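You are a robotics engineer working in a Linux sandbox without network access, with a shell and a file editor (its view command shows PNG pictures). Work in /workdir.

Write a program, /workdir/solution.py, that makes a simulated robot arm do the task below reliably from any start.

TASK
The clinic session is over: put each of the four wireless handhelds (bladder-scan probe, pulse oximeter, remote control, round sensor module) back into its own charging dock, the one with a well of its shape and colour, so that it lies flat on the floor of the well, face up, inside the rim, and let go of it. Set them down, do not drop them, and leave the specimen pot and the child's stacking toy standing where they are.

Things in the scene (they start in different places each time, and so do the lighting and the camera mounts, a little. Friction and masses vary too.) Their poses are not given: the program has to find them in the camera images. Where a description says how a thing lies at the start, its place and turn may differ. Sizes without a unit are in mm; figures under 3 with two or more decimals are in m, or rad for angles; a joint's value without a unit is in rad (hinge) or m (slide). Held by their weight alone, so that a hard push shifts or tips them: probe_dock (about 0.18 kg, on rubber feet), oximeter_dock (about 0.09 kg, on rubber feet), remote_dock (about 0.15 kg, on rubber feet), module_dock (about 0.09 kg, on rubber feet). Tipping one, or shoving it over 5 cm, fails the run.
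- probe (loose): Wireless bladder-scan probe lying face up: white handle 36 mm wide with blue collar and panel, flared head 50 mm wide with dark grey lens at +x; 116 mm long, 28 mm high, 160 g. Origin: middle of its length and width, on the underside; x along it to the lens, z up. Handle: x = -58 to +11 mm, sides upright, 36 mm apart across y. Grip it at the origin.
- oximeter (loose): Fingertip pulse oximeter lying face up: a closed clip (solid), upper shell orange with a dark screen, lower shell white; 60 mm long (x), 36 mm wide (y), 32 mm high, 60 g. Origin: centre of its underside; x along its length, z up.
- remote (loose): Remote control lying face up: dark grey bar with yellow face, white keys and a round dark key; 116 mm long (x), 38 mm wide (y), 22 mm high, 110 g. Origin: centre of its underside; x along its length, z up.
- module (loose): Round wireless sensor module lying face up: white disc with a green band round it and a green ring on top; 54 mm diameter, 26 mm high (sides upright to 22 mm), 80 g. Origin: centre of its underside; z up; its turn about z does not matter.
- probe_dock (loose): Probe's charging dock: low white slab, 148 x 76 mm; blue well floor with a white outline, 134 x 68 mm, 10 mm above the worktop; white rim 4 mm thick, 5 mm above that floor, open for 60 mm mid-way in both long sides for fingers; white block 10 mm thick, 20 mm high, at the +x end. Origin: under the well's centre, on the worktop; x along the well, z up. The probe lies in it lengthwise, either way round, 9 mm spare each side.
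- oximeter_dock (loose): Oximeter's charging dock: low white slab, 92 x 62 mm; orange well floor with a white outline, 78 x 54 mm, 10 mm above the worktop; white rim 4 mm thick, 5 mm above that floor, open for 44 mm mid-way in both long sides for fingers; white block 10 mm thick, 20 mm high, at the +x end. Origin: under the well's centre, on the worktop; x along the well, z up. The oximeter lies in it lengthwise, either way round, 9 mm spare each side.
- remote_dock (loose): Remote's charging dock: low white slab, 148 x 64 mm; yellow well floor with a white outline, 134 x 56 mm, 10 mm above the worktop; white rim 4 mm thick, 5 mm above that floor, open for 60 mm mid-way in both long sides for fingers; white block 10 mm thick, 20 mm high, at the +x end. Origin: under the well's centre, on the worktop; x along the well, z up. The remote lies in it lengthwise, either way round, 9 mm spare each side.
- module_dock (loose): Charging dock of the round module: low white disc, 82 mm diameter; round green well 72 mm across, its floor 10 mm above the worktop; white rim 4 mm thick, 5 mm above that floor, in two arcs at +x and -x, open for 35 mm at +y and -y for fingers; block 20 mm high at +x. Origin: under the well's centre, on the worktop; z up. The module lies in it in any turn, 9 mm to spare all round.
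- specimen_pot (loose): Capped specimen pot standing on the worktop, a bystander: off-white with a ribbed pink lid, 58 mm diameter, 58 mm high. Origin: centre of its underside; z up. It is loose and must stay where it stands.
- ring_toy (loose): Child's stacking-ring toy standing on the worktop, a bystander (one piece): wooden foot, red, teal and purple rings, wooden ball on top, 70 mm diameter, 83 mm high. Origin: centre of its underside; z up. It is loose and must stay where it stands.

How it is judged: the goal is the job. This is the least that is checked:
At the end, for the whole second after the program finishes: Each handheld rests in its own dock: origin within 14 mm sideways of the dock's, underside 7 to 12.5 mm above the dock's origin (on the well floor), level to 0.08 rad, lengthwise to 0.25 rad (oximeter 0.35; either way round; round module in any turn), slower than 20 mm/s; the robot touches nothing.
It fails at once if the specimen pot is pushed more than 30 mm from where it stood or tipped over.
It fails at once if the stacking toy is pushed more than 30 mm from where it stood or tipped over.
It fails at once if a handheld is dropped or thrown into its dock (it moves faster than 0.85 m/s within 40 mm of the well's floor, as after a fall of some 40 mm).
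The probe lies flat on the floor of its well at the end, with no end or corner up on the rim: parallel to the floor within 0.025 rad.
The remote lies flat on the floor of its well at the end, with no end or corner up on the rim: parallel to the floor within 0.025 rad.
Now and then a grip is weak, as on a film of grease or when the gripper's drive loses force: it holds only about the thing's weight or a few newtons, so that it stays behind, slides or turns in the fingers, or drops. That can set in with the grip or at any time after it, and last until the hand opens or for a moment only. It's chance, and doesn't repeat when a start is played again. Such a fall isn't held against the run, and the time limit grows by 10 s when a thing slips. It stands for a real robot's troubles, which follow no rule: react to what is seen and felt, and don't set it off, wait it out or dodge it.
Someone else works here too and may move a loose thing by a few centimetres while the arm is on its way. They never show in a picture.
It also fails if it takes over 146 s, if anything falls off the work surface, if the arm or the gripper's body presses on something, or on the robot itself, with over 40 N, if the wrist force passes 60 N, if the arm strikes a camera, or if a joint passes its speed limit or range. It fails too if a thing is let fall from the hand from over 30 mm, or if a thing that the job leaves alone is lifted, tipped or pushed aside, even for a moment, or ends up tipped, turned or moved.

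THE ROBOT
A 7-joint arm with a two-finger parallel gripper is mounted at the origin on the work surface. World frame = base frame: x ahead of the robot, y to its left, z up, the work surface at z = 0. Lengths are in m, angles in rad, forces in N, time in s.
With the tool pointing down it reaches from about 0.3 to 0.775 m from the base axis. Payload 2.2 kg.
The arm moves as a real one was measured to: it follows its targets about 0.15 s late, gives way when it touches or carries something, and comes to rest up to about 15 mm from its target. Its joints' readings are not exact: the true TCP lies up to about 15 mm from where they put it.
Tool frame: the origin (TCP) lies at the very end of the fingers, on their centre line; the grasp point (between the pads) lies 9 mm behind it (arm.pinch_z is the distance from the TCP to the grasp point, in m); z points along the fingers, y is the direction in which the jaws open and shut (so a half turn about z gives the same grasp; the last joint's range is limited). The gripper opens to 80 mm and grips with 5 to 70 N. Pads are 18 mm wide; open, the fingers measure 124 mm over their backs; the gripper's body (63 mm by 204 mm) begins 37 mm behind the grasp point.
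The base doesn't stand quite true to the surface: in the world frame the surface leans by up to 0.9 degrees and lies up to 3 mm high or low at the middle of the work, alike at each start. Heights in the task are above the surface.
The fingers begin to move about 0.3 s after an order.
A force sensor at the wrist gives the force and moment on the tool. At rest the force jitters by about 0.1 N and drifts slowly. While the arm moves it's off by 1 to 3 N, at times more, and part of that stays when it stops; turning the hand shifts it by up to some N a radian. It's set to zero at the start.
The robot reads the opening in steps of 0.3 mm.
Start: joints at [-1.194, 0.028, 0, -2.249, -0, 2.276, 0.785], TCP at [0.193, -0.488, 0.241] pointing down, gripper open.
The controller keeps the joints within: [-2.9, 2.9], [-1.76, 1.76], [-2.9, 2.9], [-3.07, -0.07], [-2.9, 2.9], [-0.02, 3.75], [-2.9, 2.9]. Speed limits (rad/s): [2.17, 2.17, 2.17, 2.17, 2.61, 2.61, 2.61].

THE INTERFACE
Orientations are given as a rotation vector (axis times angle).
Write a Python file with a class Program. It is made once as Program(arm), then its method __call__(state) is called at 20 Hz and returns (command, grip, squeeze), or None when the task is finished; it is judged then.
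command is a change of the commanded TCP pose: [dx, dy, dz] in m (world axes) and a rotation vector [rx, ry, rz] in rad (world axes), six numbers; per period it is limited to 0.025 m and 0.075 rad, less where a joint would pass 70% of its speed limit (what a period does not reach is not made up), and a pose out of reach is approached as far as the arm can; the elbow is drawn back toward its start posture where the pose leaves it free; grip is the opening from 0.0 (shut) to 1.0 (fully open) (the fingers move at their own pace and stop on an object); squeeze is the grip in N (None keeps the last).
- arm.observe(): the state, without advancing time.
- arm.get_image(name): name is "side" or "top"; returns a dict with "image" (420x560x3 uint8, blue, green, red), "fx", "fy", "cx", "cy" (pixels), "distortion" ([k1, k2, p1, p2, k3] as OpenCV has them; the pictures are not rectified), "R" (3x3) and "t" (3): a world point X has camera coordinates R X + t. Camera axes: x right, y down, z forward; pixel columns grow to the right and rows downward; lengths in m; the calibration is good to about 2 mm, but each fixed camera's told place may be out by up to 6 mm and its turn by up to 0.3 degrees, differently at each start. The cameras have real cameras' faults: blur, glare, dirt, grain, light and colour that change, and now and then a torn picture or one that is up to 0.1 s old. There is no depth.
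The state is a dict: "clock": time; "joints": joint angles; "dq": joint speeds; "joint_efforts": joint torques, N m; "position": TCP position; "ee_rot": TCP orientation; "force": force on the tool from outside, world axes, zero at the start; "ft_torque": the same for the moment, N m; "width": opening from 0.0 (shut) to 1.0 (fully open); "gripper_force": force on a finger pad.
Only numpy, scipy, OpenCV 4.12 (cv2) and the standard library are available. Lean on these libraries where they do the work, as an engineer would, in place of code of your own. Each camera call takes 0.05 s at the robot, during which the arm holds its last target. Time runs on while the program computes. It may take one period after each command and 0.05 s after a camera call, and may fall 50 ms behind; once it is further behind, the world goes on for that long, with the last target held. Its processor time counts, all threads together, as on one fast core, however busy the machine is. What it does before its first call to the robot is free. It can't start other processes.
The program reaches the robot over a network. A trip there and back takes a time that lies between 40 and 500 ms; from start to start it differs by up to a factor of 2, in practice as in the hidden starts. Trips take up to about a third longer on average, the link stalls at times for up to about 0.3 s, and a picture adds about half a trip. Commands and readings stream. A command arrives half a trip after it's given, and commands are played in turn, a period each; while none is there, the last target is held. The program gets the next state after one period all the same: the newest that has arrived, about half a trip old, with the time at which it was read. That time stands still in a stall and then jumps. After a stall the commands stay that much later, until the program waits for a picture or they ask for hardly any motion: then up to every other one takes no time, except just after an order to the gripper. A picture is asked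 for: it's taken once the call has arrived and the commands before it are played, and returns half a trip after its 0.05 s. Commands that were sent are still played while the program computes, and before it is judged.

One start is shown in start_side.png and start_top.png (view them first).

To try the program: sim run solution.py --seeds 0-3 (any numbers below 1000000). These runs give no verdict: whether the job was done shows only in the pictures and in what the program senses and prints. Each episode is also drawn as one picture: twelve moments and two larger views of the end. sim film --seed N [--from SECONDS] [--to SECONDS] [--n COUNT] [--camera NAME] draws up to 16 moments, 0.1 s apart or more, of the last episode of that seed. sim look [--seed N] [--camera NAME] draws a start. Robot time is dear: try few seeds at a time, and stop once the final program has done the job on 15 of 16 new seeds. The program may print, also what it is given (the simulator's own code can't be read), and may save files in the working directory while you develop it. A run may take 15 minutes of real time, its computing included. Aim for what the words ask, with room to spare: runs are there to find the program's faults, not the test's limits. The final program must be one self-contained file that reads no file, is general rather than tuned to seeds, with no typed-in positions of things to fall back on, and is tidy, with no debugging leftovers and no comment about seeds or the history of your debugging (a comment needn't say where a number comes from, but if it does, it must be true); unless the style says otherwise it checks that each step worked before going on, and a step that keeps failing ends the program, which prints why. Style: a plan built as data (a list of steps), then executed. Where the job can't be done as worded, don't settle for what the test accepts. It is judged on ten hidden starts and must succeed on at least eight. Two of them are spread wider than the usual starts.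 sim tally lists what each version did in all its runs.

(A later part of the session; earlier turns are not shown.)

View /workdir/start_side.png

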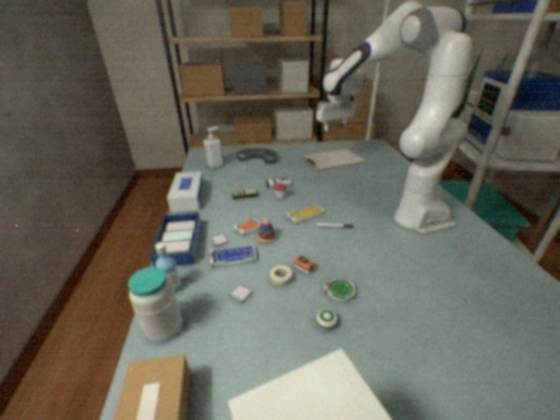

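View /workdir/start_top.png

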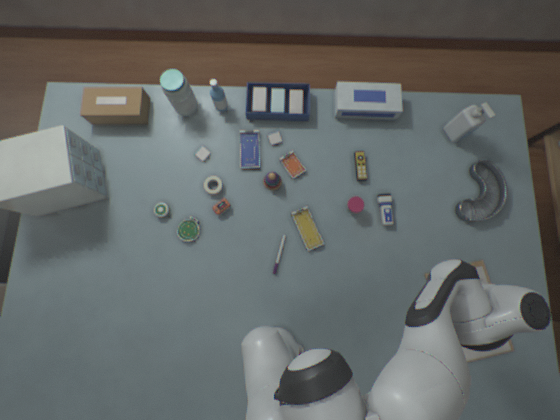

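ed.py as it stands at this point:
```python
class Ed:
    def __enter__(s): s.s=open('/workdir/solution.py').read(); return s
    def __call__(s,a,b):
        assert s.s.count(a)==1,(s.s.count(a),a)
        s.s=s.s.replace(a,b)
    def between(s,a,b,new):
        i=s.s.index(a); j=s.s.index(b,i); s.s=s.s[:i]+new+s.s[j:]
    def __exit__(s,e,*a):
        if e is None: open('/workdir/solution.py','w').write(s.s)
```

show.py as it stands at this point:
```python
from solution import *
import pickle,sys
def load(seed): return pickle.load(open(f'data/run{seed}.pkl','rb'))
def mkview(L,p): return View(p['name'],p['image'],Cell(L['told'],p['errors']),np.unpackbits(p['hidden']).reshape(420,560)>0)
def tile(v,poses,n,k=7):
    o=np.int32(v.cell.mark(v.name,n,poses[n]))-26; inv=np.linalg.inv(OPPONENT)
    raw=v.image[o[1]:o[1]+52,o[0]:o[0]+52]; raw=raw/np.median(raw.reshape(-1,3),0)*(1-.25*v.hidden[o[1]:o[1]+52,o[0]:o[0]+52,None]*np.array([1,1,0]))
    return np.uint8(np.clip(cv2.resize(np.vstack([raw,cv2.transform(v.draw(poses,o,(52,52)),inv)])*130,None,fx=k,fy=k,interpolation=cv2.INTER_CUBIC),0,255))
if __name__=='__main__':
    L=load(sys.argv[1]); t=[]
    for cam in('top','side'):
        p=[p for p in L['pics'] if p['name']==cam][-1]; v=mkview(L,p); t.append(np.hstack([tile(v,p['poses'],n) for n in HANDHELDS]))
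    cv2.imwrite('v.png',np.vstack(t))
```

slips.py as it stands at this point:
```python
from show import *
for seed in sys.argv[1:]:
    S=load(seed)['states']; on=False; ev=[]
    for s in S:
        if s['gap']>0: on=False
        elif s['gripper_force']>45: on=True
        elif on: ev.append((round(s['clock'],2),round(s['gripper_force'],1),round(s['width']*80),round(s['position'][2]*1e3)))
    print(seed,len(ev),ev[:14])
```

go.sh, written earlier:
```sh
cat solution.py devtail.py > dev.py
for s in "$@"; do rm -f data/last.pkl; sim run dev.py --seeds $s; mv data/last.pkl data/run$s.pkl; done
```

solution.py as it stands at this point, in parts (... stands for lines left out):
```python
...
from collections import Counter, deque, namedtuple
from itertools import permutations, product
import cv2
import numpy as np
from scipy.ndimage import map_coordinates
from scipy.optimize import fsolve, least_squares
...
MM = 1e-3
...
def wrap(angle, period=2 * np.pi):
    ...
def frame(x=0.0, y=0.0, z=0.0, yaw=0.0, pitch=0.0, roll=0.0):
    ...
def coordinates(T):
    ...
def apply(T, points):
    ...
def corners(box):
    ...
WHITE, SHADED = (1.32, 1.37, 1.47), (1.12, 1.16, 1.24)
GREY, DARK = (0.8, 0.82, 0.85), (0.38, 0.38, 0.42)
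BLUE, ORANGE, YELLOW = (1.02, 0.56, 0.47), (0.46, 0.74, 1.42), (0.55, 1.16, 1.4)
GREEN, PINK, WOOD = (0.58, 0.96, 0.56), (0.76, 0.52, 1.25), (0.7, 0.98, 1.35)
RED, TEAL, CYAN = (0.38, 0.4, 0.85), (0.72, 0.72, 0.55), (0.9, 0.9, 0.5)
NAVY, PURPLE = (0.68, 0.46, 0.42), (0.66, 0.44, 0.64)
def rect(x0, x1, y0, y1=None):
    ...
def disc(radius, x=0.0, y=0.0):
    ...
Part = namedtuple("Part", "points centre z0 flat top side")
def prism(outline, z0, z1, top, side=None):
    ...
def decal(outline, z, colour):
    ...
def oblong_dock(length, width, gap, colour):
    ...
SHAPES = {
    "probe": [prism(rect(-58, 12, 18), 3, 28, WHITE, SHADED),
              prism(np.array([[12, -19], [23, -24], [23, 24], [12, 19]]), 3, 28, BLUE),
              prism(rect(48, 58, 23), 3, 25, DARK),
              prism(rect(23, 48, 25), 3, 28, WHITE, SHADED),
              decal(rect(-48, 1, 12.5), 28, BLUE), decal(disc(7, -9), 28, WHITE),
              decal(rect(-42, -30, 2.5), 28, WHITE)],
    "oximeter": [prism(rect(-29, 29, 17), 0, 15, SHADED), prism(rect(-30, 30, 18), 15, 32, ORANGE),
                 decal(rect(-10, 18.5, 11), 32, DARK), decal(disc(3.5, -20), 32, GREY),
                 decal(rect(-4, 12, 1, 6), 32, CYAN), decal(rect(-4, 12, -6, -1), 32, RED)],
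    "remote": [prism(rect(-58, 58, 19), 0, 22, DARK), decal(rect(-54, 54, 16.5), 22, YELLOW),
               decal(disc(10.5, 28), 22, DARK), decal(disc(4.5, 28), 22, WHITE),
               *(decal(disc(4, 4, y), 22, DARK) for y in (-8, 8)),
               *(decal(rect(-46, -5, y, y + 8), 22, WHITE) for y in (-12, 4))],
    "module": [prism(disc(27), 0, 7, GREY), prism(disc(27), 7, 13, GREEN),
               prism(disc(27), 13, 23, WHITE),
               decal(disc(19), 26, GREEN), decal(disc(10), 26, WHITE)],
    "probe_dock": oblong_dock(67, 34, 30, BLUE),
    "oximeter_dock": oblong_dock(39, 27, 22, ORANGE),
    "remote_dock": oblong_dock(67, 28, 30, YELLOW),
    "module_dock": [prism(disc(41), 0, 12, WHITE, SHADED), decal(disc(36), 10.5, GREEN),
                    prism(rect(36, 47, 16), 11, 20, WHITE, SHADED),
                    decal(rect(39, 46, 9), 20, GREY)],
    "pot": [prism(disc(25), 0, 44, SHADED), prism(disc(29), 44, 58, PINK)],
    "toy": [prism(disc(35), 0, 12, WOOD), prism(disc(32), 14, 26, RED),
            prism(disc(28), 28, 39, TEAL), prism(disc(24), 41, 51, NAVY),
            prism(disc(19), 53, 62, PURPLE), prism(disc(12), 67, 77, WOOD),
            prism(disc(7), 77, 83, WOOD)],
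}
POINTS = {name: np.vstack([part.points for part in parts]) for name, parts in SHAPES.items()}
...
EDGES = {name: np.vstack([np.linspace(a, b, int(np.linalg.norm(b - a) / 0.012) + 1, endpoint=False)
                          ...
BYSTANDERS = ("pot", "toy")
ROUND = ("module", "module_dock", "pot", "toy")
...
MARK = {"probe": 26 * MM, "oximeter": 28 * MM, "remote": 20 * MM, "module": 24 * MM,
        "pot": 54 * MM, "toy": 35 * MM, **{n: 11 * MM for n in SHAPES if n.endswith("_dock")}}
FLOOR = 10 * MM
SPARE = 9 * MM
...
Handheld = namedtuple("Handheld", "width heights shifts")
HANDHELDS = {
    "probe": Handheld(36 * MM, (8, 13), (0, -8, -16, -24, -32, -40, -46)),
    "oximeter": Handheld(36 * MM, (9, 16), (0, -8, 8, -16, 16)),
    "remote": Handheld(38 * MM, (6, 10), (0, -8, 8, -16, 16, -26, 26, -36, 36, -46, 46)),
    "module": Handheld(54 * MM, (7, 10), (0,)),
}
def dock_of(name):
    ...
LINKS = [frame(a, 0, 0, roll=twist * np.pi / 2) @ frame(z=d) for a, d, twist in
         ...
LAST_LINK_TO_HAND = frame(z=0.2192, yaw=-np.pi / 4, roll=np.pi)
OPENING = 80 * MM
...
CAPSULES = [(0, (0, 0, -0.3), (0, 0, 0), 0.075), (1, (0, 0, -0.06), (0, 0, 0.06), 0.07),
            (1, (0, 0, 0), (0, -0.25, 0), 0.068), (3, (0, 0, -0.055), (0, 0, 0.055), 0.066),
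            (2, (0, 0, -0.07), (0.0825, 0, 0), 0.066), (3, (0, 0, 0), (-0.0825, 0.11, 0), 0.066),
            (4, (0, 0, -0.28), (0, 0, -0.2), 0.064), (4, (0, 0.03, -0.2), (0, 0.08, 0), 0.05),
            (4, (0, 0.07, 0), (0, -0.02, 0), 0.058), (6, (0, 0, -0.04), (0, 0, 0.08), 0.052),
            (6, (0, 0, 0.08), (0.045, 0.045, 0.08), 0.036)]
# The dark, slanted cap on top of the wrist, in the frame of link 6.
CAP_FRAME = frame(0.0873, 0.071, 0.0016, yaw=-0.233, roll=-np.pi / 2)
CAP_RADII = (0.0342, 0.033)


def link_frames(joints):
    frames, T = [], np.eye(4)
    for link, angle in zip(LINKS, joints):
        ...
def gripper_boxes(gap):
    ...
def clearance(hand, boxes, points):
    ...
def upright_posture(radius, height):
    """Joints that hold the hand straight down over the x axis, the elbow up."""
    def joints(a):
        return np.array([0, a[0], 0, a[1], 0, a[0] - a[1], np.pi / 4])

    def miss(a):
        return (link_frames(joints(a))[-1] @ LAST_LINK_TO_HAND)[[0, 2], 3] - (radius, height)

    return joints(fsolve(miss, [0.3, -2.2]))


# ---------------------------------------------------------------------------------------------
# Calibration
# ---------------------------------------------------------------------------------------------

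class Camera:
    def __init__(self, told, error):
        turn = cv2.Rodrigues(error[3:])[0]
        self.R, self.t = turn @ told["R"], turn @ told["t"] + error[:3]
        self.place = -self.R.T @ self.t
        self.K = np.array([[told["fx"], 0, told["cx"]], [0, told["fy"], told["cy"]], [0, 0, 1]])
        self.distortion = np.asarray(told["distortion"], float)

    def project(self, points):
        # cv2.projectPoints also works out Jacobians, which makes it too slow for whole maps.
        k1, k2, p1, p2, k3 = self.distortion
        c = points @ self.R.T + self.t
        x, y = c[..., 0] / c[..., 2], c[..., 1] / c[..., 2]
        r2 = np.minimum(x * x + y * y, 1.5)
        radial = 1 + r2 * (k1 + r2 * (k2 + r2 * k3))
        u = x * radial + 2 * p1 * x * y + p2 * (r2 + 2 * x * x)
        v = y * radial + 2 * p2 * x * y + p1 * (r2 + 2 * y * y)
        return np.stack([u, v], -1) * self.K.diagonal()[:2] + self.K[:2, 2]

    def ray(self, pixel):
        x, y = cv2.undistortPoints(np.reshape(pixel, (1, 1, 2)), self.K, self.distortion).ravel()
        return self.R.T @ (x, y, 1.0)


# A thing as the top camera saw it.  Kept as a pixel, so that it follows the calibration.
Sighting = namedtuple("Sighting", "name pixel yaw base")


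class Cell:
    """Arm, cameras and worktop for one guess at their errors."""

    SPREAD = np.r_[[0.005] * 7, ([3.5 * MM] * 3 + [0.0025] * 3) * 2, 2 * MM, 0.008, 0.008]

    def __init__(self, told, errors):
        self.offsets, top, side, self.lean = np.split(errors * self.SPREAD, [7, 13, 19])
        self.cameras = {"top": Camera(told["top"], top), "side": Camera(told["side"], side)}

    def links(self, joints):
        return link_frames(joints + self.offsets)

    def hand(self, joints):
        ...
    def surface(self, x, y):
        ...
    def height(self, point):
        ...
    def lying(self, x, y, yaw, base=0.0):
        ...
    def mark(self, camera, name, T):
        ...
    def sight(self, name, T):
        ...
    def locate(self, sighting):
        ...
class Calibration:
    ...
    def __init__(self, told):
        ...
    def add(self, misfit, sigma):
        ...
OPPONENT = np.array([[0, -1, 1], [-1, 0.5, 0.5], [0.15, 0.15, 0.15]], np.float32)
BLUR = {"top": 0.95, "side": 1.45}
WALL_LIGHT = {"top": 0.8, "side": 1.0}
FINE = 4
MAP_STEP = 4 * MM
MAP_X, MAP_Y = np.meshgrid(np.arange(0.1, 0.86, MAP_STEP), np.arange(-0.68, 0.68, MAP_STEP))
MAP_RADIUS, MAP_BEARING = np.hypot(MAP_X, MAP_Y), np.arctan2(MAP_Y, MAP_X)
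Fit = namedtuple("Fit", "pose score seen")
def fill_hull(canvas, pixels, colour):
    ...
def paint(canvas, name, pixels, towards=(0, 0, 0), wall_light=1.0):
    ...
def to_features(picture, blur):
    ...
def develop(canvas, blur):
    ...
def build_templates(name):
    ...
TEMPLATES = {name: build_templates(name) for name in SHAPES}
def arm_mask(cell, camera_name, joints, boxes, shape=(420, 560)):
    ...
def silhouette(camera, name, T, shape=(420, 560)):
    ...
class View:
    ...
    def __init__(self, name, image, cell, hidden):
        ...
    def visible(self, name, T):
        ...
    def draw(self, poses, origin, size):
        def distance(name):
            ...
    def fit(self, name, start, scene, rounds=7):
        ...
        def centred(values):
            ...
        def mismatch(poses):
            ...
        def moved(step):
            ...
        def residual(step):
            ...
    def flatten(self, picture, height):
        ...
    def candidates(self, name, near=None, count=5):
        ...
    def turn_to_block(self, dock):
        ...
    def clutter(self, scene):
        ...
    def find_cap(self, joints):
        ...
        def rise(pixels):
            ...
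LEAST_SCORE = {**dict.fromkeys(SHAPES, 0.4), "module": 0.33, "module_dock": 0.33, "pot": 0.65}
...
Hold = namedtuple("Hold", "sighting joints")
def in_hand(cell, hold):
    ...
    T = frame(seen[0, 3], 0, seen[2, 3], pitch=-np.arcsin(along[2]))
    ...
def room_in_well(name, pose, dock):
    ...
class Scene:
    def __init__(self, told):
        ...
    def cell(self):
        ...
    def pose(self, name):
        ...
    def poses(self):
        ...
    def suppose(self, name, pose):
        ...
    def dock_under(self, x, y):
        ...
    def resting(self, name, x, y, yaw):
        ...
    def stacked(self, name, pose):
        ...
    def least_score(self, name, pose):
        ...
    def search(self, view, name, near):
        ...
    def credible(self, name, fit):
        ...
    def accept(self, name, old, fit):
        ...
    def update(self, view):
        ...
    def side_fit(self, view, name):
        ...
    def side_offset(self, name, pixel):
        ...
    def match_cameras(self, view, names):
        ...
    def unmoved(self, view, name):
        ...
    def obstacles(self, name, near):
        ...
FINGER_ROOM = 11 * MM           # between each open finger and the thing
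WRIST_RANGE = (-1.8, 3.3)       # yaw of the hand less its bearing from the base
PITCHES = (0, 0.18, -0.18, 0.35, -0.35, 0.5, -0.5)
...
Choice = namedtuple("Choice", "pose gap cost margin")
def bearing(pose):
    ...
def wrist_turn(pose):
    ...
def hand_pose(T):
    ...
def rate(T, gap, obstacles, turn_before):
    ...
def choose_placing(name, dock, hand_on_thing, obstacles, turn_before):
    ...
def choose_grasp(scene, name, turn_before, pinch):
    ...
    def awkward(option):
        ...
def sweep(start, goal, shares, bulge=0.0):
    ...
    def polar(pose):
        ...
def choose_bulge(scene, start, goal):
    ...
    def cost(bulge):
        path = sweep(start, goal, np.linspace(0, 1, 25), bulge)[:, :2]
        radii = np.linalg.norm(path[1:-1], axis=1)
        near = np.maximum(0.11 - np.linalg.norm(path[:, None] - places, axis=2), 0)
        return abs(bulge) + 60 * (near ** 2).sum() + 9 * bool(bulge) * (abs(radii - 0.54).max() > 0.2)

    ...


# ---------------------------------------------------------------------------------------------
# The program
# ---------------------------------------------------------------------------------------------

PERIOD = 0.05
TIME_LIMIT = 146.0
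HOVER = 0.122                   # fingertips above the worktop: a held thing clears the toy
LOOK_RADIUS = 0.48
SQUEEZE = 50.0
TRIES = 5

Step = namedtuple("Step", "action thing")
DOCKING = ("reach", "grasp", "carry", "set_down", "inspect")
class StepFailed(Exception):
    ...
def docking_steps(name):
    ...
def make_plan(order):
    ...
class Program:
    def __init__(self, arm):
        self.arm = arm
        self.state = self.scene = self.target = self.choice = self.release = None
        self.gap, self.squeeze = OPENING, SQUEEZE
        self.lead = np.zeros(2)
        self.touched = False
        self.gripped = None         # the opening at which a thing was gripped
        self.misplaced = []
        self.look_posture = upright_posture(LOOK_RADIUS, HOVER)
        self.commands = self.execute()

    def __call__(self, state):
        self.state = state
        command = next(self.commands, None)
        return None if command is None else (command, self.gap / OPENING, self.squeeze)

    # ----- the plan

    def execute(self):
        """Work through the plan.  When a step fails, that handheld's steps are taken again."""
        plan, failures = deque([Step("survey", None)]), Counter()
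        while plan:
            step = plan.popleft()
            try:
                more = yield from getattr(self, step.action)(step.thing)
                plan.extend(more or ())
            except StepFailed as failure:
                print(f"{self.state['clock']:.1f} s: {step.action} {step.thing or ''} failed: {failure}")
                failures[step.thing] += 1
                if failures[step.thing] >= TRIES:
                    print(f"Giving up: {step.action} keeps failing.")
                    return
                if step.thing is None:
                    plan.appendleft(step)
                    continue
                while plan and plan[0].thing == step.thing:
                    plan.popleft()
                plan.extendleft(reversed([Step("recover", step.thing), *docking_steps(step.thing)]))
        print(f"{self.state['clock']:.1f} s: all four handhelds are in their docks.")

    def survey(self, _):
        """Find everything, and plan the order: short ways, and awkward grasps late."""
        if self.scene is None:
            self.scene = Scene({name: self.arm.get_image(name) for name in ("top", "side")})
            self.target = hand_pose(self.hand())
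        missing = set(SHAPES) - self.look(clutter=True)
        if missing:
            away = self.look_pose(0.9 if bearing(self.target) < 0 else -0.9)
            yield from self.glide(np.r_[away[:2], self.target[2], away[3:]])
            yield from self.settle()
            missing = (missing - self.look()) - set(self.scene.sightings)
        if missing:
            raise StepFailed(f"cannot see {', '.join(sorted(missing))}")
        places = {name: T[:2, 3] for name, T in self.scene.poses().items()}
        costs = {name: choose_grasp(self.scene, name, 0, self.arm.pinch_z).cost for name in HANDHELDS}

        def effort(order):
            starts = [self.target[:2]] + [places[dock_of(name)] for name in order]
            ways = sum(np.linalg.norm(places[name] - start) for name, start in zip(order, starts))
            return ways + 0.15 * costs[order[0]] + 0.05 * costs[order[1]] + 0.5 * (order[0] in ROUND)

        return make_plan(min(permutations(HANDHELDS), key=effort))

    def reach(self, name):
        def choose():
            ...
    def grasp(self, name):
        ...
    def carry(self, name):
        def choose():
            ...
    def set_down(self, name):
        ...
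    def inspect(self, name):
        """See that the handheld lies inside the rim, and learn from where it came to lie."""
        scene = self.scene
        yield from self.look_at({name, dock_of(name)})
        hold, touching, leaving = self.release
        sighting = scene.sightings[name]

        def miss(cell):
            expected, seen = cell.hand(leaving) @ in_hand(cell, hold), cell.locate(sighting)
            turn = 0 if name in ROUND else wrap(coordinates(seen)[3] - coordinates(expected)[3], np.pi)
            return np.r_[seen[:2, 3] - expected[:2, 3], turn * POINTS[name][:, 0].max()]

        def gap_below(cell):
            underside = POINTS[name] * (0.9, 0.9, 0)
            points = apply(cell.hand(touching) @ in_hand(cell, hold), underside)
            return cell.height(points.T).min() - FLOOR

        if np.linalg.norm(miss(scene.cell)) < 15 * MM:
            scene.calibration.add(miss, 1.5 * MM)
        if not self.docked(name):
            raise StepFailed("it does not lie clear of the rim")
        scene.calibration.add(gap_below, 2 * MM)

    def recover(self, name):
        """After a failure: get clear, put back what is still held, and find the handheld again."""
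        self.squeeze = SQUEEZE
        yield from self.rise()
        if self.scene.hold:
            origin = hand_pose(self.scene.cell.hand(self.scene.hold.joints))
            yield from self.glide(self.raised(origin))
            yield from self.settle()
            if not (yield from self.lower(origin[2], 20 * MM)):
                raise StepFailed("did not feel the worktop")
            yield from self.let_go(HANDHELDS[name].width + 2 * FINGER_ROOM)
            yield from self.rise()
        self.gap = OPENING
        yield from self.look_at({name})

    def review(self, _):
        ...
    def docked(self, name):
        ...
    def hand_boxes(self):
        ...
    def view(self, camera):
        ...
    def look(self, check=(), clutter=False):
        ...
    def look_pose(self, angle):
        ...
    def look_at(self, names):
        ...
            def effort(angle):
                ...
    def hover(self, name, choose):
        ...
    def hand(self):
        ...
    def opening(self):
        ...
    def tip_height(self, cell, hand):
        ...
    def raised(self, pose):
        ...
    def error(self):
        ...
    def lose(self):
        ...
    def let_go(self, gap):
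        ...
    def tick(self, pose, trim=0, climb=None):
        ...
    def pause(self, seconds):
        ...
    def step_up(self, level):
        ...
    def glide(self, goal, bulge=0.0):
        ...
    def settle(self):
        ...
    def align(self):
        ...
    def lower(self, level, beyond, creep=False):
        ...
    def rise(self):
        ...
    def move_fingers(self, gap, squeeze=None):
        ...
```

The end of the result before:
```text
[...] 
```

```bash
cd /workdir; python3 - <<'E'
from ed import Ed
with Ed() as r:
    r('frame(0.0873, 0.071, 0.0016, yaw','frame(0.0872, 0.0718, 0.0016, yaw')
    r('''    def __init__(self, told, errors):
        self.offsets, top, side, self.lean = np.split(errors * self.SPREAD, [7, 13, 19])
''','''    USUAL_OFFSETS = np.array([0.002, 0.008, 0.004, 0, 0, 0, 0])     # of this arm's joint readings

    def __init__(self, told, errors):
        offsets, top, side, self.lean = np.split(errors * self.SPREAD, [7, 13, 19])
        self.offsets = self.USUAL_OFFSETS + offsets
''')
    r('''2 * MM, 0.008, 0.008]

''','''2 * MM, 0.008, 0.008]
''')
    r('''        return abs(bulge) + 60 * (near ** 2).sum() + 9 * bool(bulge) * (abs(radii - 0.54).max() > 0.2)
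''','''        strays = radii.min() < min(0.35, radii[0], radii[-1]) or radii.max() > max(0.68, radii[0], radii[-1])
        return abs(bulge) + 60 * (near ** 2).sum() + 9 * bool(bulge and strays)
''')
    r('radii = np.linalg.norm(path[1:-1], axis=1)','radii = np.linalg.norm(path, axis=1)')
    r.between('    def execute(self)','    def survey(','''    def execute(self):
        """Work through the plan.  A step may add steps; one that fails is followed by recovery."""
        plan, failures = deque([Step("survey", None)]), Counter()
        while plan:
            step = plan.popleft()
            try:
                more = yield from getattr(self, step.action)(step.thing)
            except StepFailed as failure:
                label = f"{step.action} {step.thing or 'of the scene'}"
                print(f"{self.state['clock']:.1f} s: {label} failed: {failure}")
                failures[step.thing] += 1
                if failures[step.thing] >= TRIES:
                    print(f"Giving up: {label} keeps failing.")
                    return
                while step.thing and plan[0].thing == step.thing:
                    plan.popleft()
                more = [Step("recover", step.thing) if step.thing else step]
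            plan.extendleft(reversed(more or ()))
        print(f"{self.state['clock']:.1f} s: all four handhelds are in their docks.")

''')
    r('''        yield from self.look_at({name})

''','''        yield from self.look_at({name, dock_of(name)})
        return [] if self.docked(name) else docking_steps(name)

''')
    r('TIME_LIMIT = 146.0\n','')
    r('''        self.misplaced = []
''','')
E
bash go.sh 12 13 14 15 16 17 > log1.txt; grep -vE "gap_below|touch|miss|cal |drawn|printed|1 run" log1.txt
```

```text
seed 12: ran (98.14 s, 3.77 s of it while the program computed)
  peaks (forces smoothed over 0.04 s; joint_speed as a share of its limit): {'wrist_N': 13.42, 'joint_speed': 0.66}
       5.4 grasp probe [ 0.36 -0.35] [-0. -0.  8.] 0.0 margin 200
       8.7     lower True dz -1.3 err [ 0.  0.  3. -2. -1.]
      17.5 set_down probe [ 0.55  0.42 -0.01  0.  ] margin 32
      20.0     lower True dz 1.4 err [ 1.  0. -2.  3. -1.]
      24.0     changed [('probe', [1.0, 2.0], 0.73, '')] cpu 0.10
      24.4     docked probe room 5.1 [-0.1  2.2] -0.037 0.75 0.69
      28.1 grasp module [ 0.43 -0.01] [0. 0. 7.] -0.0 margin 77
      31.8     lower True dz -0.9 err [-2.  0. -2. -1. -3.]
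      38.3 set_down module [ 0.7   0.18 -0.01  0.  ] margin 55
      41.2     lower True dz 0.7 err [ 1.  0. -2.  3.  1.]
      45.4     changed [('module', [1.0, 2.0], 0.42, '')] cpu 0.09
      45.7     docked module room 7.1 [0.8 1.7] -0.001 0.39 0.54
      48.3 grasp oximeter [ 0.69 -0.06] [ 12. -10.  20.] 0.5 margin 14
      50.3     lower False dz 12.0 err [  2.  -0.  -7. -20. -10.]
      56.2 set_down oximeter [0.47 0.19 0.5  0.  ] margin 31
      58.7     lower True dz -0.1 err [2. 1. 4. 6. 8.]
      62.7     changed [('oximeter', [-4.0, 1.0], 0.57, '')] cpu 0.12
      63.0     docked oximeter room 3.7 [-5.1  4.4] -0.01 0.59 0.9
      65.3 grasp remote [0.35 0.34] [ 0. -0.  6.] -0.0 margin 161
      68.1     lower True dz 0.1 err [-0.  0. -0.  1.  3.]
    71.7 s: carry remote failed: it slipped out of the fingers
      73.7     changed [('remote', [1.0, -4.0], 0.87, '')] cpu 0.13
      74.0     docked remote room -743.8 [372.3 713.5] -0.953 0.86 0.95
      76.2 grasp remote [0.35 0.34] [-0.  0.  6.] -0.0 margin 161
      79.7     lower True dz 0.2 err [-1. -1. -5. -0. 13.]
      88.3 set_down remote [ 0.45 -0.46 -0.   -0.  ] margin 200
      91.1     lower True dz 1.7 err [ 1. -1.  3.  2.  0.]
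      95.3     changed [('remote', [3.0, 1.0], 0.49, '')] cpu 0.13
      95.7     docked remote room 5.3 [ 3.4 -0.5] 0.017 0.49 0.86
      96.6     docked probe room 5.3 [0.2 1.6] -0.044 0.76 0.71
      96.6     docked oximeter room 3.8 [-5.   4.4] -0.01 0.6 0.91
      96.6     docked remote room 5.3 [ 3.4 -0.5] 0.015 0.48 0.86
      96.6     docked module room 7.2 [0.2 1.8] -0.001 0.45 0.55
    96.6 s: all four handhelds are in their docks.
seed 13: ran (97.69 s, 4.47 s of it while the program computed)
  peaks (forces smoothed over 0.04 s; joint_speed as a share of its limit): {'wrist_N': 9.77, 'joint_speed': 0.58}; upsets: ['probe was moved 32 mm at 19.6 s']
       7.6     side doubts oximeter 0.92 1.0 [-0.   0.3]
      11.7     side doubts oximeter 0.92 1.0 [0.1 0.2]
      11.9 grasp oximeter [ 0.54 -0.45] [-0. -0.  9.] -0.0 margin 50
      15.3     lower True dz 0.6 err [-1.  1.  5. -0. -6.]
      21.5     changed [('probe', [-17.0, -27.0], 0.73, '')] cpu 0.25
      22.1 set_down oximeter [0.45 0.13 0.01 0.  ] margin 30
      25.4     lower True dz -1.4 err [1. 0. 0. 6. 1.]
      29.5     changed [('oximeter', [0.0, 2.0], 0.57, '')] cpu 0.13
      29.9     docked oximeter room 7.5 [-0.6  1.3] 0.004 0.53 0.86
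      31.8 grasp module [0.43 0.28] [0. 0. 7.] 0.0 margin 32
      35.1     lower True dz -1.1 err [-0. -0.  1.  1.  5.]
    37.4 s: grasp module failed: it slipped out of the fingers
      40.0     changed [('module', [-4.0, 0.0], 0.58, '')] cpu 0.15
      40.3     docked module room -197.8 [-198.   -59.9] -0.092 0.58 0.7
      42.2 grasp module [0.43 0.28] [ 0. -0.  7.] 0.0 margin 33
      45.4     lower True dz -0.1 err [-0. -0. -2. -1.  0.]
      50.7 set_down module [ 0.62  0.36 -0.01  0.  ] margin 59
      53.3     lower True dz 2.0 err [ 1.  0. -4. -2. -5.]
      57.4     changed [('module', [0.0, 0.0], 0.45, '')] cpu 0.11
      57.7     docked module room 8.6 [0.1 0.4] 0.006 0.4 0.34
      59.9 grasp remote [0.64 0.15] [0. 0. 6.] -0.0 margin 65
      63.0     lower True dz 0.4 err [-1. -1. -5. -1.  6.]
      68.6 set_down remote [ 0.43 -0.19 -0.    0.  ] margin 19
      71.6     lower True dz -0.5 err [-0. -0. -3.  3.  2.]
      75.6     changed [('remote', [2.0, -1.0], 0.34, '')] cpu 0.08
      75.9     docked remote room 5.6 [ 2.9 -1.2] 0.027 0.35 0.8
      78.4 grasp probe [ 0.49 -0.06] [ 0. -0.  8.] 0.0 margin 99
      81.8     lower True dz -0.8 err [-0. -0. -1.  1.  5.]
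      86.6 set_down probe [ 0.69 -0.13 -0.01  0.  ] margin 116
      89.5     lower True dz 0.9 err [ 1. -0.  1.  2.  1.]
      93.5     changed [('probe', [1.0, 1.0], 0.67, '')] cpu 0.10
      94.1     docked probe room 6.3 [0.8 1.2] 0.032 0.67 0.65
      96.2     docked probe room 6.5 [0.7 1.2] 0.027 0.66 0.65
      96.2     docked oximeter room 6.9 [-1.8  0.3] 0.017 0.66 0.87
      96.2     docked remote room 5.7 [ 2.9 -1.2] 0.026 0.31 0.79
      96.2     docked module room 8.1 [0.5 0.8] 0.006 0.41 0.36
    96.2 s: all four handhelds are in their docks.
seed 14: ran (91.32 s, 3.24 s of it while the program computed)
  peaks (forces smoothed over 0.04 s; joint_speed as a share of its limit): {'wrist_N': 13.96, 'joint_speed': 0.65}
       5.3 grasp probe [ 0.36 -0.4 ] [0. 0. 8.] -0.0 margin 41
       8.5     lower True dz 0.8 err [ 0.  1.  4. -4. -9.]
      17.0 set_down probe [ 0.57  0.19 -0.01  0.  ] margin 22
      20.0     lower True dz -1.3 err [ 0. -0. -1.  3.  0.]
      24.4     changed [('probe', [-1.0, -1.0], 0.7, '')] cpu 0.10
      24.8     docked probe room 7.7 [-1.  -1.1] -0.005 0.69 0.67
      27.9 grasp module [0.5 0.4] [0. 0. 7.] -0.0 margin 72
      31.4     lower True dz -0.0 err [ -2.   0.   6.   9. -18.]
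      39.1 set_down module [ 0.57 -0.1  -0.01 -0.  ] margin 200
      42.4     lower True dz -1.2 err [-1.  0.  0.  2. -3.]
      46.9     changed [('module', [3.0, 0.0], 0.48, '')] cpu 0.10
      47.2     docked module room 5.0 [ 3.6 -1.8] 0.001 0.45 0.57
      49.3 grasp oximeter [ 0.56 -0.23] [ 0. -0.  9.] -0.0 margin 62
      52.7     lower True dz -1.3 err [-1.  0.  1.  0. -2.]
      61.0 set_down oximeter [ 0.36  0.31 -0.01 -0.  ] margin 200
      64.0     lower True dz 0.8 err [-1. -0.  3.  5.  0.]
      68.4     changed [('oximeter', [-1.0, 0.0], 0.66, '')] cpu 0.12
      68.7     docked oximeter room 8.6 [0.3 0.3] 0.001 0.65 0.86
      71.3 grasp remote [0.4  0.17] [0. 0. 6.] -0.0 margin 200
      74.7     lower True dz -0.5 err [-1.  0. -0. -0. -7.]
      81.2 set_down remote [ 0.54 -0.43  0.01  0.13] margin 17
      83.9     lower True dz 2.1 err [ 0. -0.  2.  1.  2.]
      88.4     changed [('remote', [2.0, 1.0], 0.54, '')] cpu 0.13
      88.8     docked remote room 6.4 [2.4 0.2] 0.008 0.55 0.86
      89.8     docked probe room 7.3 [-1.  -1.1] -0.013 0.73 0.72
      89.8     docked oximeter room 8.7 [-0.   0.3] 0.001 0.69 0.88
      89.8     docked remote room 6.6 [2.3 0.2] 0.007 0.53 0.85
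      89.8     docked module room 5.2 [ 3.5 -1.5] 0.001 0.47 0.56
    89.8 s: all four handhelds are in their docks.
seed 15: ran (88.59 s, 3.23 s of it while the program computed)
  peaks (forces smoothed over 0.04 s; joint_speed as a share of its limit): {'wrist_N': 10.78, 'joint_speed': 0.58}
       7.1 grasp remote [ 0.45 -0.21] [0. 0. 6.] -0.0 margin 200
      10.6     lower True dz -0.2 err [-0. -0.  0. -0.  7.]
      18.7 set_down remote [ 0.49 -0.01 -0.    0.  ] margin 82
      21.7     lower True dz -0.2 err [-0.  0.  3.  0. -4.]
      25.8     changed [('remote', [2.0, 1.0], 0.37, '')] cpu 0.09
      26.1     docked remote room 5.9 [2.9 0.2] 0.014 0.35 0.84
      28.2 grasp module [0.51 0.17] [ 0. -0.  7.] 0.0 margin 87
      31.5     lower True dz -0.7 err [-0. -0. -2. -1. 12.]
      38.6 set_down module [ 0.62 -0.18 -0.01  0.  ] margin 31
      41.1     lower True dz 1.3 err [-0.  0.  0.  1. -6.]
      45.0     changed [('module', [1.0, 3.0], 0.5, '')] cpu 0.12
      45.3     docked module room 5.6 [2.2 2.6] 0.007 0.5 0.48
      48.1 grasp probe [0.69 0.15] [ 0. -0.  8.] -0.0 margin 64
      51.0     lower True dz 0.2 err [-0. -0.  0.  2.  3.]
      56.5 set_down probe [ 0.42  0.22 -0.01  0.  ] margin 162
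      59.5     lower True dz 0.1 err [-1. -0.  1.  2. -4.]
      63.5     changed [('probe', [1.0, 1.0], 0.81, '')] cpu 0.06
      63.8     docked probe room 6.0 [ 2.7 -0.4] 0.018 0.8 0.83
      66.6 grasp oximeter [0.45 0.44] [ 0. -0.  9.] 0.0 margin 68
      69.8     lower True dz 0.3 err [-1. -1. -0.  2.  0.]
      78.5 set_down oximeter [ 0.64 -0.3   0.    0.  ] margin 200
      81.5     lower True dz 1.2 err [-1.  0.  2.  2. -5.]
      85.8     changed [('oximeter', [-3.0, 2.0], 0.5, '')] cpu 0.09
      86.1     docked oximeter room 6.9 [-0.3  1.9] 0.006 0.52 0.87
      87.1     docked probe room 6.0 [ 2.7 -0.3] 0.017 0.8 0.83
      87.1     docked oximeter room 6.9 [-0.4  1.8] 0.008 0.49 0.87
      87.1     docked remote room 6.4 [ 2.3 -0. ] 0.017 0.38 0.85
      87.1     docked module room 5.4 [2.4 2.8] 0.007 0.5 0.48
    87.1 s: all four handhelds are in their docks.
seed 16: ran (93.09 s, 3.57 s of it while the program computed)
  peaks (forces smoothed over 0.04 s; joint_speed as a share of its limit): {'wrist_N': 10.65, 'joint_speed': 0.58}; upsets: ['probe was moved 20 mm at 13.5 s']
       6.0 grasp oximeter [ 0.54 -0.47] [0. 0. 9.] 0.0 margin 122
       9.3     lower True dz -0.3 err [0. 0. 6. 1. 2.]
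      16.9     changed [('probe', [20.0, -4.0], 0.71, '')] cpu 0.24
      17.4 set_down oximeter [ 0.49  0.04 -0.01  0.  ] margin 81
      20.6     lower True dz -0.2 err [ -1.   1.   7.   1. -13.]
      24.7     changed [('oximeter', [4.0, -1.0], 0.48, '')] cpu 0.10
      25.0     docked oximeter room 3.9 [ 5.  -0.9] 0.007 0.45 0.85
      29.1 grasp module [ 0.4  -0.21] [ 0. -0.  7.] 0.0 margin 58
      32.6     lower True dz -1.1 err [-0.  0. -2.  1.  0.]
      37.6 set_down module [ 0.44 -0.12 -0.01  0.  ] margin 56
      41.1     lower True dz 0.2 err [ 3. -1.  5.  4. -4.]
      45.3     changed [('module_dock', [-4.0, 0.0], 0.25, ''), ('module', [4.0, -1.0], 0.33, '')] cpu 0.08
      45.7     docked module room 3.5 [ 4.9 -2.7] 0.002 0.31 0.33
      48.4 grasp probe [ 0.65 -0.15] [-0.  0.  8.] 0.0 margin 58
      51.7     lower True dz -0.6 err [-0.  1.  6.  0. -4.]
      60.5 set_down probe [ 0.51  0.41  0.01 -0.  ] margin 77
      63.2     lower True dz 1.6 err [-1. -1. -3.  1.  0.]
      67.3     changed [('probe', [-0.0, -2.0], 0.68, '')] cpu 0.14
      67.7     docked probe room 7.4 [ 0.9 -0.7] -0.042 0.69 0.64
      72.0 grasp remote [0.61 0.1 ] [ 0. -0.  6.] -0.0 margin 68
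      75.2     lower True dz -0.3 err [-1. -0.  1.  2.  1.]
      82.4 set_down remote [ 0.44  0.29 -0.   -0.  ] margin 90
      85.4     lower True dz 0.3 err [-1. -0. -0. -0. -6.]
      90.0     changed [('remote', [-1.0, -2.0], 0.46, '')] cpu 0.10
      90.4     docked remote room 7.6 [ 0.1 -1.4] -0.0 0.48 0.79
      91.5     docked probe room 7.4 [ 1. -1.] -0.038 0.7 0.66
      91.5     docked oximeter room 4.1 [ 4.7 -1. ] 0.008 0.51 0.86
      91.5     docked remote room 7.6 [ 0.  -1.3] -0.002 0.53 0.8
      91.5     docked module room 5.0 [ 3.7 -1.4] 0.002 0.34 0.36
    91.5 s: all four handhelds are in their docks.
seed 17: ran (104.49 s, 5.33 s of it while the program computed)
  peaks (forces smoothed over 0.04 s; joint_speed as a share of its limit): {'wrist_N': 13.76, 'joint_speed': 0.7}
      11.0 grasp remote [0.43 0.43] [-0.  0.  6.] -0.0 margin 200
      14.3     lower True dz -0.8 err [ 0.  0. -0.  1.  1.]
      21.1 set_down remote [ 0.68  0.18 -0.01 -0.  ] margin 200
      24.0     lower True dz -0.2 err [ 1. -0. -1.  3.  1.]
      28.5     changed [('remote', [-0.0, 2.0], 0.58, '')] cpu 0.13
      29.0     docked remote room 6.7 [-1.4  1.1] 0.021 0.56 0.88
      33.6 grasp module [ 0.47 -0.31] [-0.  0.  7.] -0.0 margin 18
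      37.1     lower True dz -2.1 err [-1.  0.  1. -0.  0.]
      43.5 set_down module [ 0.64 -0.21 -0.01  0.  ] margin 18
      46.5     lower True dz 0.7 err [-1.  0.  2.  1. -0.]
      51.4     changed [('module', [-1.0, 3.0], 0.47, '')] cpu 0.13
      51.8     docked module room 5.8 [2.9 1.4] -0.001 0.48 0.63
      55.6 grasp oximeter [ 0.59 -0.31] [-12.   0.  20.] 0.5 margin 13
      57.9     lower False dz 13.1 err [  2.  -0.   1. -20.   2.]
      65.5 set_down oximeter [ 0.43 -0.02  0.5   0.  ] margin 37
      68.2     lower True dz -1.4 err [ 0. -1. -2.  5.  7.]
      72.6     changed [('oximeter', [-1.0, 0.0], 0.59, '')] cpu 0.06
      72.9     docked oximeter room 7.3 [-0.9  1.5] -0.005 0.57 0.9
      76.1 grasp probe [0.48 0.2 ] [-3. -0. 10.] -0.35 margin 200
      78.8     lower True dz -1.6 err [-2.  1.  4.  9. 11.]
      85.8     side doubts toy 0.0 0.0 [-0.3  0.9]
      91.7     side doubts toy 0.32 0.0 [-1.6  0.8]
      91.8 set_down probe [ 0.58  0.05 -0.36 -0.14] margin 16
      94.6     lower True dz 1.8 err [ 1.  0.  5.  6. -9.]
     100.3     changed [('probe', [0.0, 3.0], 0.7, '')] cpu 0.07
     100.7     docked probe room 6.2 [ 1.8 -2.5] -0.006 0.7 0.71
     103.0     docked probe room 6.1 [ 2.  -2.6] -0.006 0.74 0.74
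     103.0     docked oximeter room 7.5 [-0.7  1.4] -0.004 0.58 0.9
     103.0     docked remote room 7.4 [-1.4  0.4] 0.009 0.57 0.89
     103.0     docked module room 5.7 [2.9 1.5] -0.001 0.48 0.63
    103.0 s: all four handhelds are in their docks.
```

```bash
cd /workdir; cat > audit.py <<'E'
from show import *
import solution
T=[]
for seed in sys.argv[1:]:
    L=load(seed); cell=Cell(L['told'],L['errors']); tops=[p for p in L['pics'] if p['name']=='top']
    def P(p): c0=Cell(L['told'],p['errors']); return {m:cell.locate(c0.sight(m,X)) for m,X in p['poses'].items()}
    a,b=P(tops[2]),P(tops[-1]); drift={n[:5]:round(np.linalg.norm((a[n]-b[n])[:2,3])*1e3,1) for n in a if n not in HANDHELDS and n in b}
    pts=np.vstack([apply(b[n],EDGES[n]) for n in BYSTANDERS]); S=L['states']
    c=[clearance(cell.hand(s['joints']),gripper_boxes(s['width']*.08),pts) for s in S]; i=int(np.argmin(c))
    F=np.array([s['force'] for s in S]); q=np.array([s['joints'] for s in S])
    print(seed,'min clear %.1f at %.1f'%(c[i]*1e3,S[i]['clock']),'drift',list(map(float,drift.values())),'q7 %.2f %.2f q6 %.2f q4 %.2f'%(q[:,6].min(),q[:,6].max(),q[:,5].max(),q[:,3].min()),'zmin travel %.0f'%(1e3*min(cell.height(cell.hand(s['joints'])[:3,3]) for s in S if np.linalg.norm(s['dq'][[0,2]])>.35)))
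    im=[np.float32(p['image'][70:290,70:470]) for p in (tops[1],tops[-1])]; g=[cv2.GaussianBlur(x.mean(2),(0,0),.7) for x in im]; g=[x/cv2.GaussianBlur(x,(0,0),12) for x in g]
    T.append(cv2.resize(np.uint8(np.clip(np.dstack([g[0],g[0],g[1]])*128,0,255)),None,fx=1.6,fy=1.6,interpolation=cv2.INTER_CUBIC))
while len(T)%3: T.append(T[0]*0)
cv2.imwrite('v.png',np.vstack([np.hstack(T[i:i+3]) for i in range(0,len(T),3)]))
E
python3 audit.py 12 13 14 15 16 17; python3 slips.py 12 13 14 15 16 17
```

View /workdir/v.png

```text
12 min clear 13.8 at 51.9 drift [0.3, 0.3, 0.7, 0.3, 0.2, 0.6] q7 -0.18 2.51 q6 2.98 q4 -2.64 zmin travel 114
13 min clear 15.7 at 72.9 drift [0.1, 0.2, 1.0, 0.4, 1.5, 0.6] q7 -0.48 1.39 q6 2.90 q4 -2.54 zmin travel 117
14 min clear 17.0 at 85.4 drift [0.4, 0.4, 0.3, 0.4, 0.4, 0.2] q7 -1.85 1.56 q6 3.00 q4 -2.65 zmin travel 118
15 min clear 30.3 at 42.4 drift [0.1, 0.3, 0.6, 0.8, 0.1, 0.2] q7 -1.09 2.07 q6 2.89 q4 -2.51 zmin travel 127
16 min clear 54.7 at 51.6 drift [0.3, 0.3, 2.0, 0.5, 0.8, 0.4] q7 -1.61 1.83 q6 2.95 q4 -2.58 zmin travel 121
17 min clear 10.3 at 60.5 drift [0.1, 0.8, 0.6, 0.6, 0.3, 0.1] q7 -0.32 2.00 q6 3.33 q4 -2.54 zmin travel 33
12 3 [(71.51, 15.0, 38, 52), (71.56, 12.6, 38, 57), (71.6, 12.4, 38, 62)]
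13 136 [(36.5, 5.0, 53, 14), (36.53, 2.5, 54, 14), (36.59, 2.0, 54, 14), (36.64, 2.0, 54, 14), (36.69, 2.0, 54, 14), (36.74, 2.0, 54, 14), (36.79, 2.0, 54, 14), (36.83, 2.0, 54, 14), (36.88, 2.0, 54, 14), (36.92, 2.0, 54, 14), (36.96, 2.0, 54, 14), (37.03, 2.0, 54, 14), (37.08, 2.0, 53, 15), (37.14, 2.0, 53, 18)]
14 0 []
15 0 []
16 0 []
17 0 []
```

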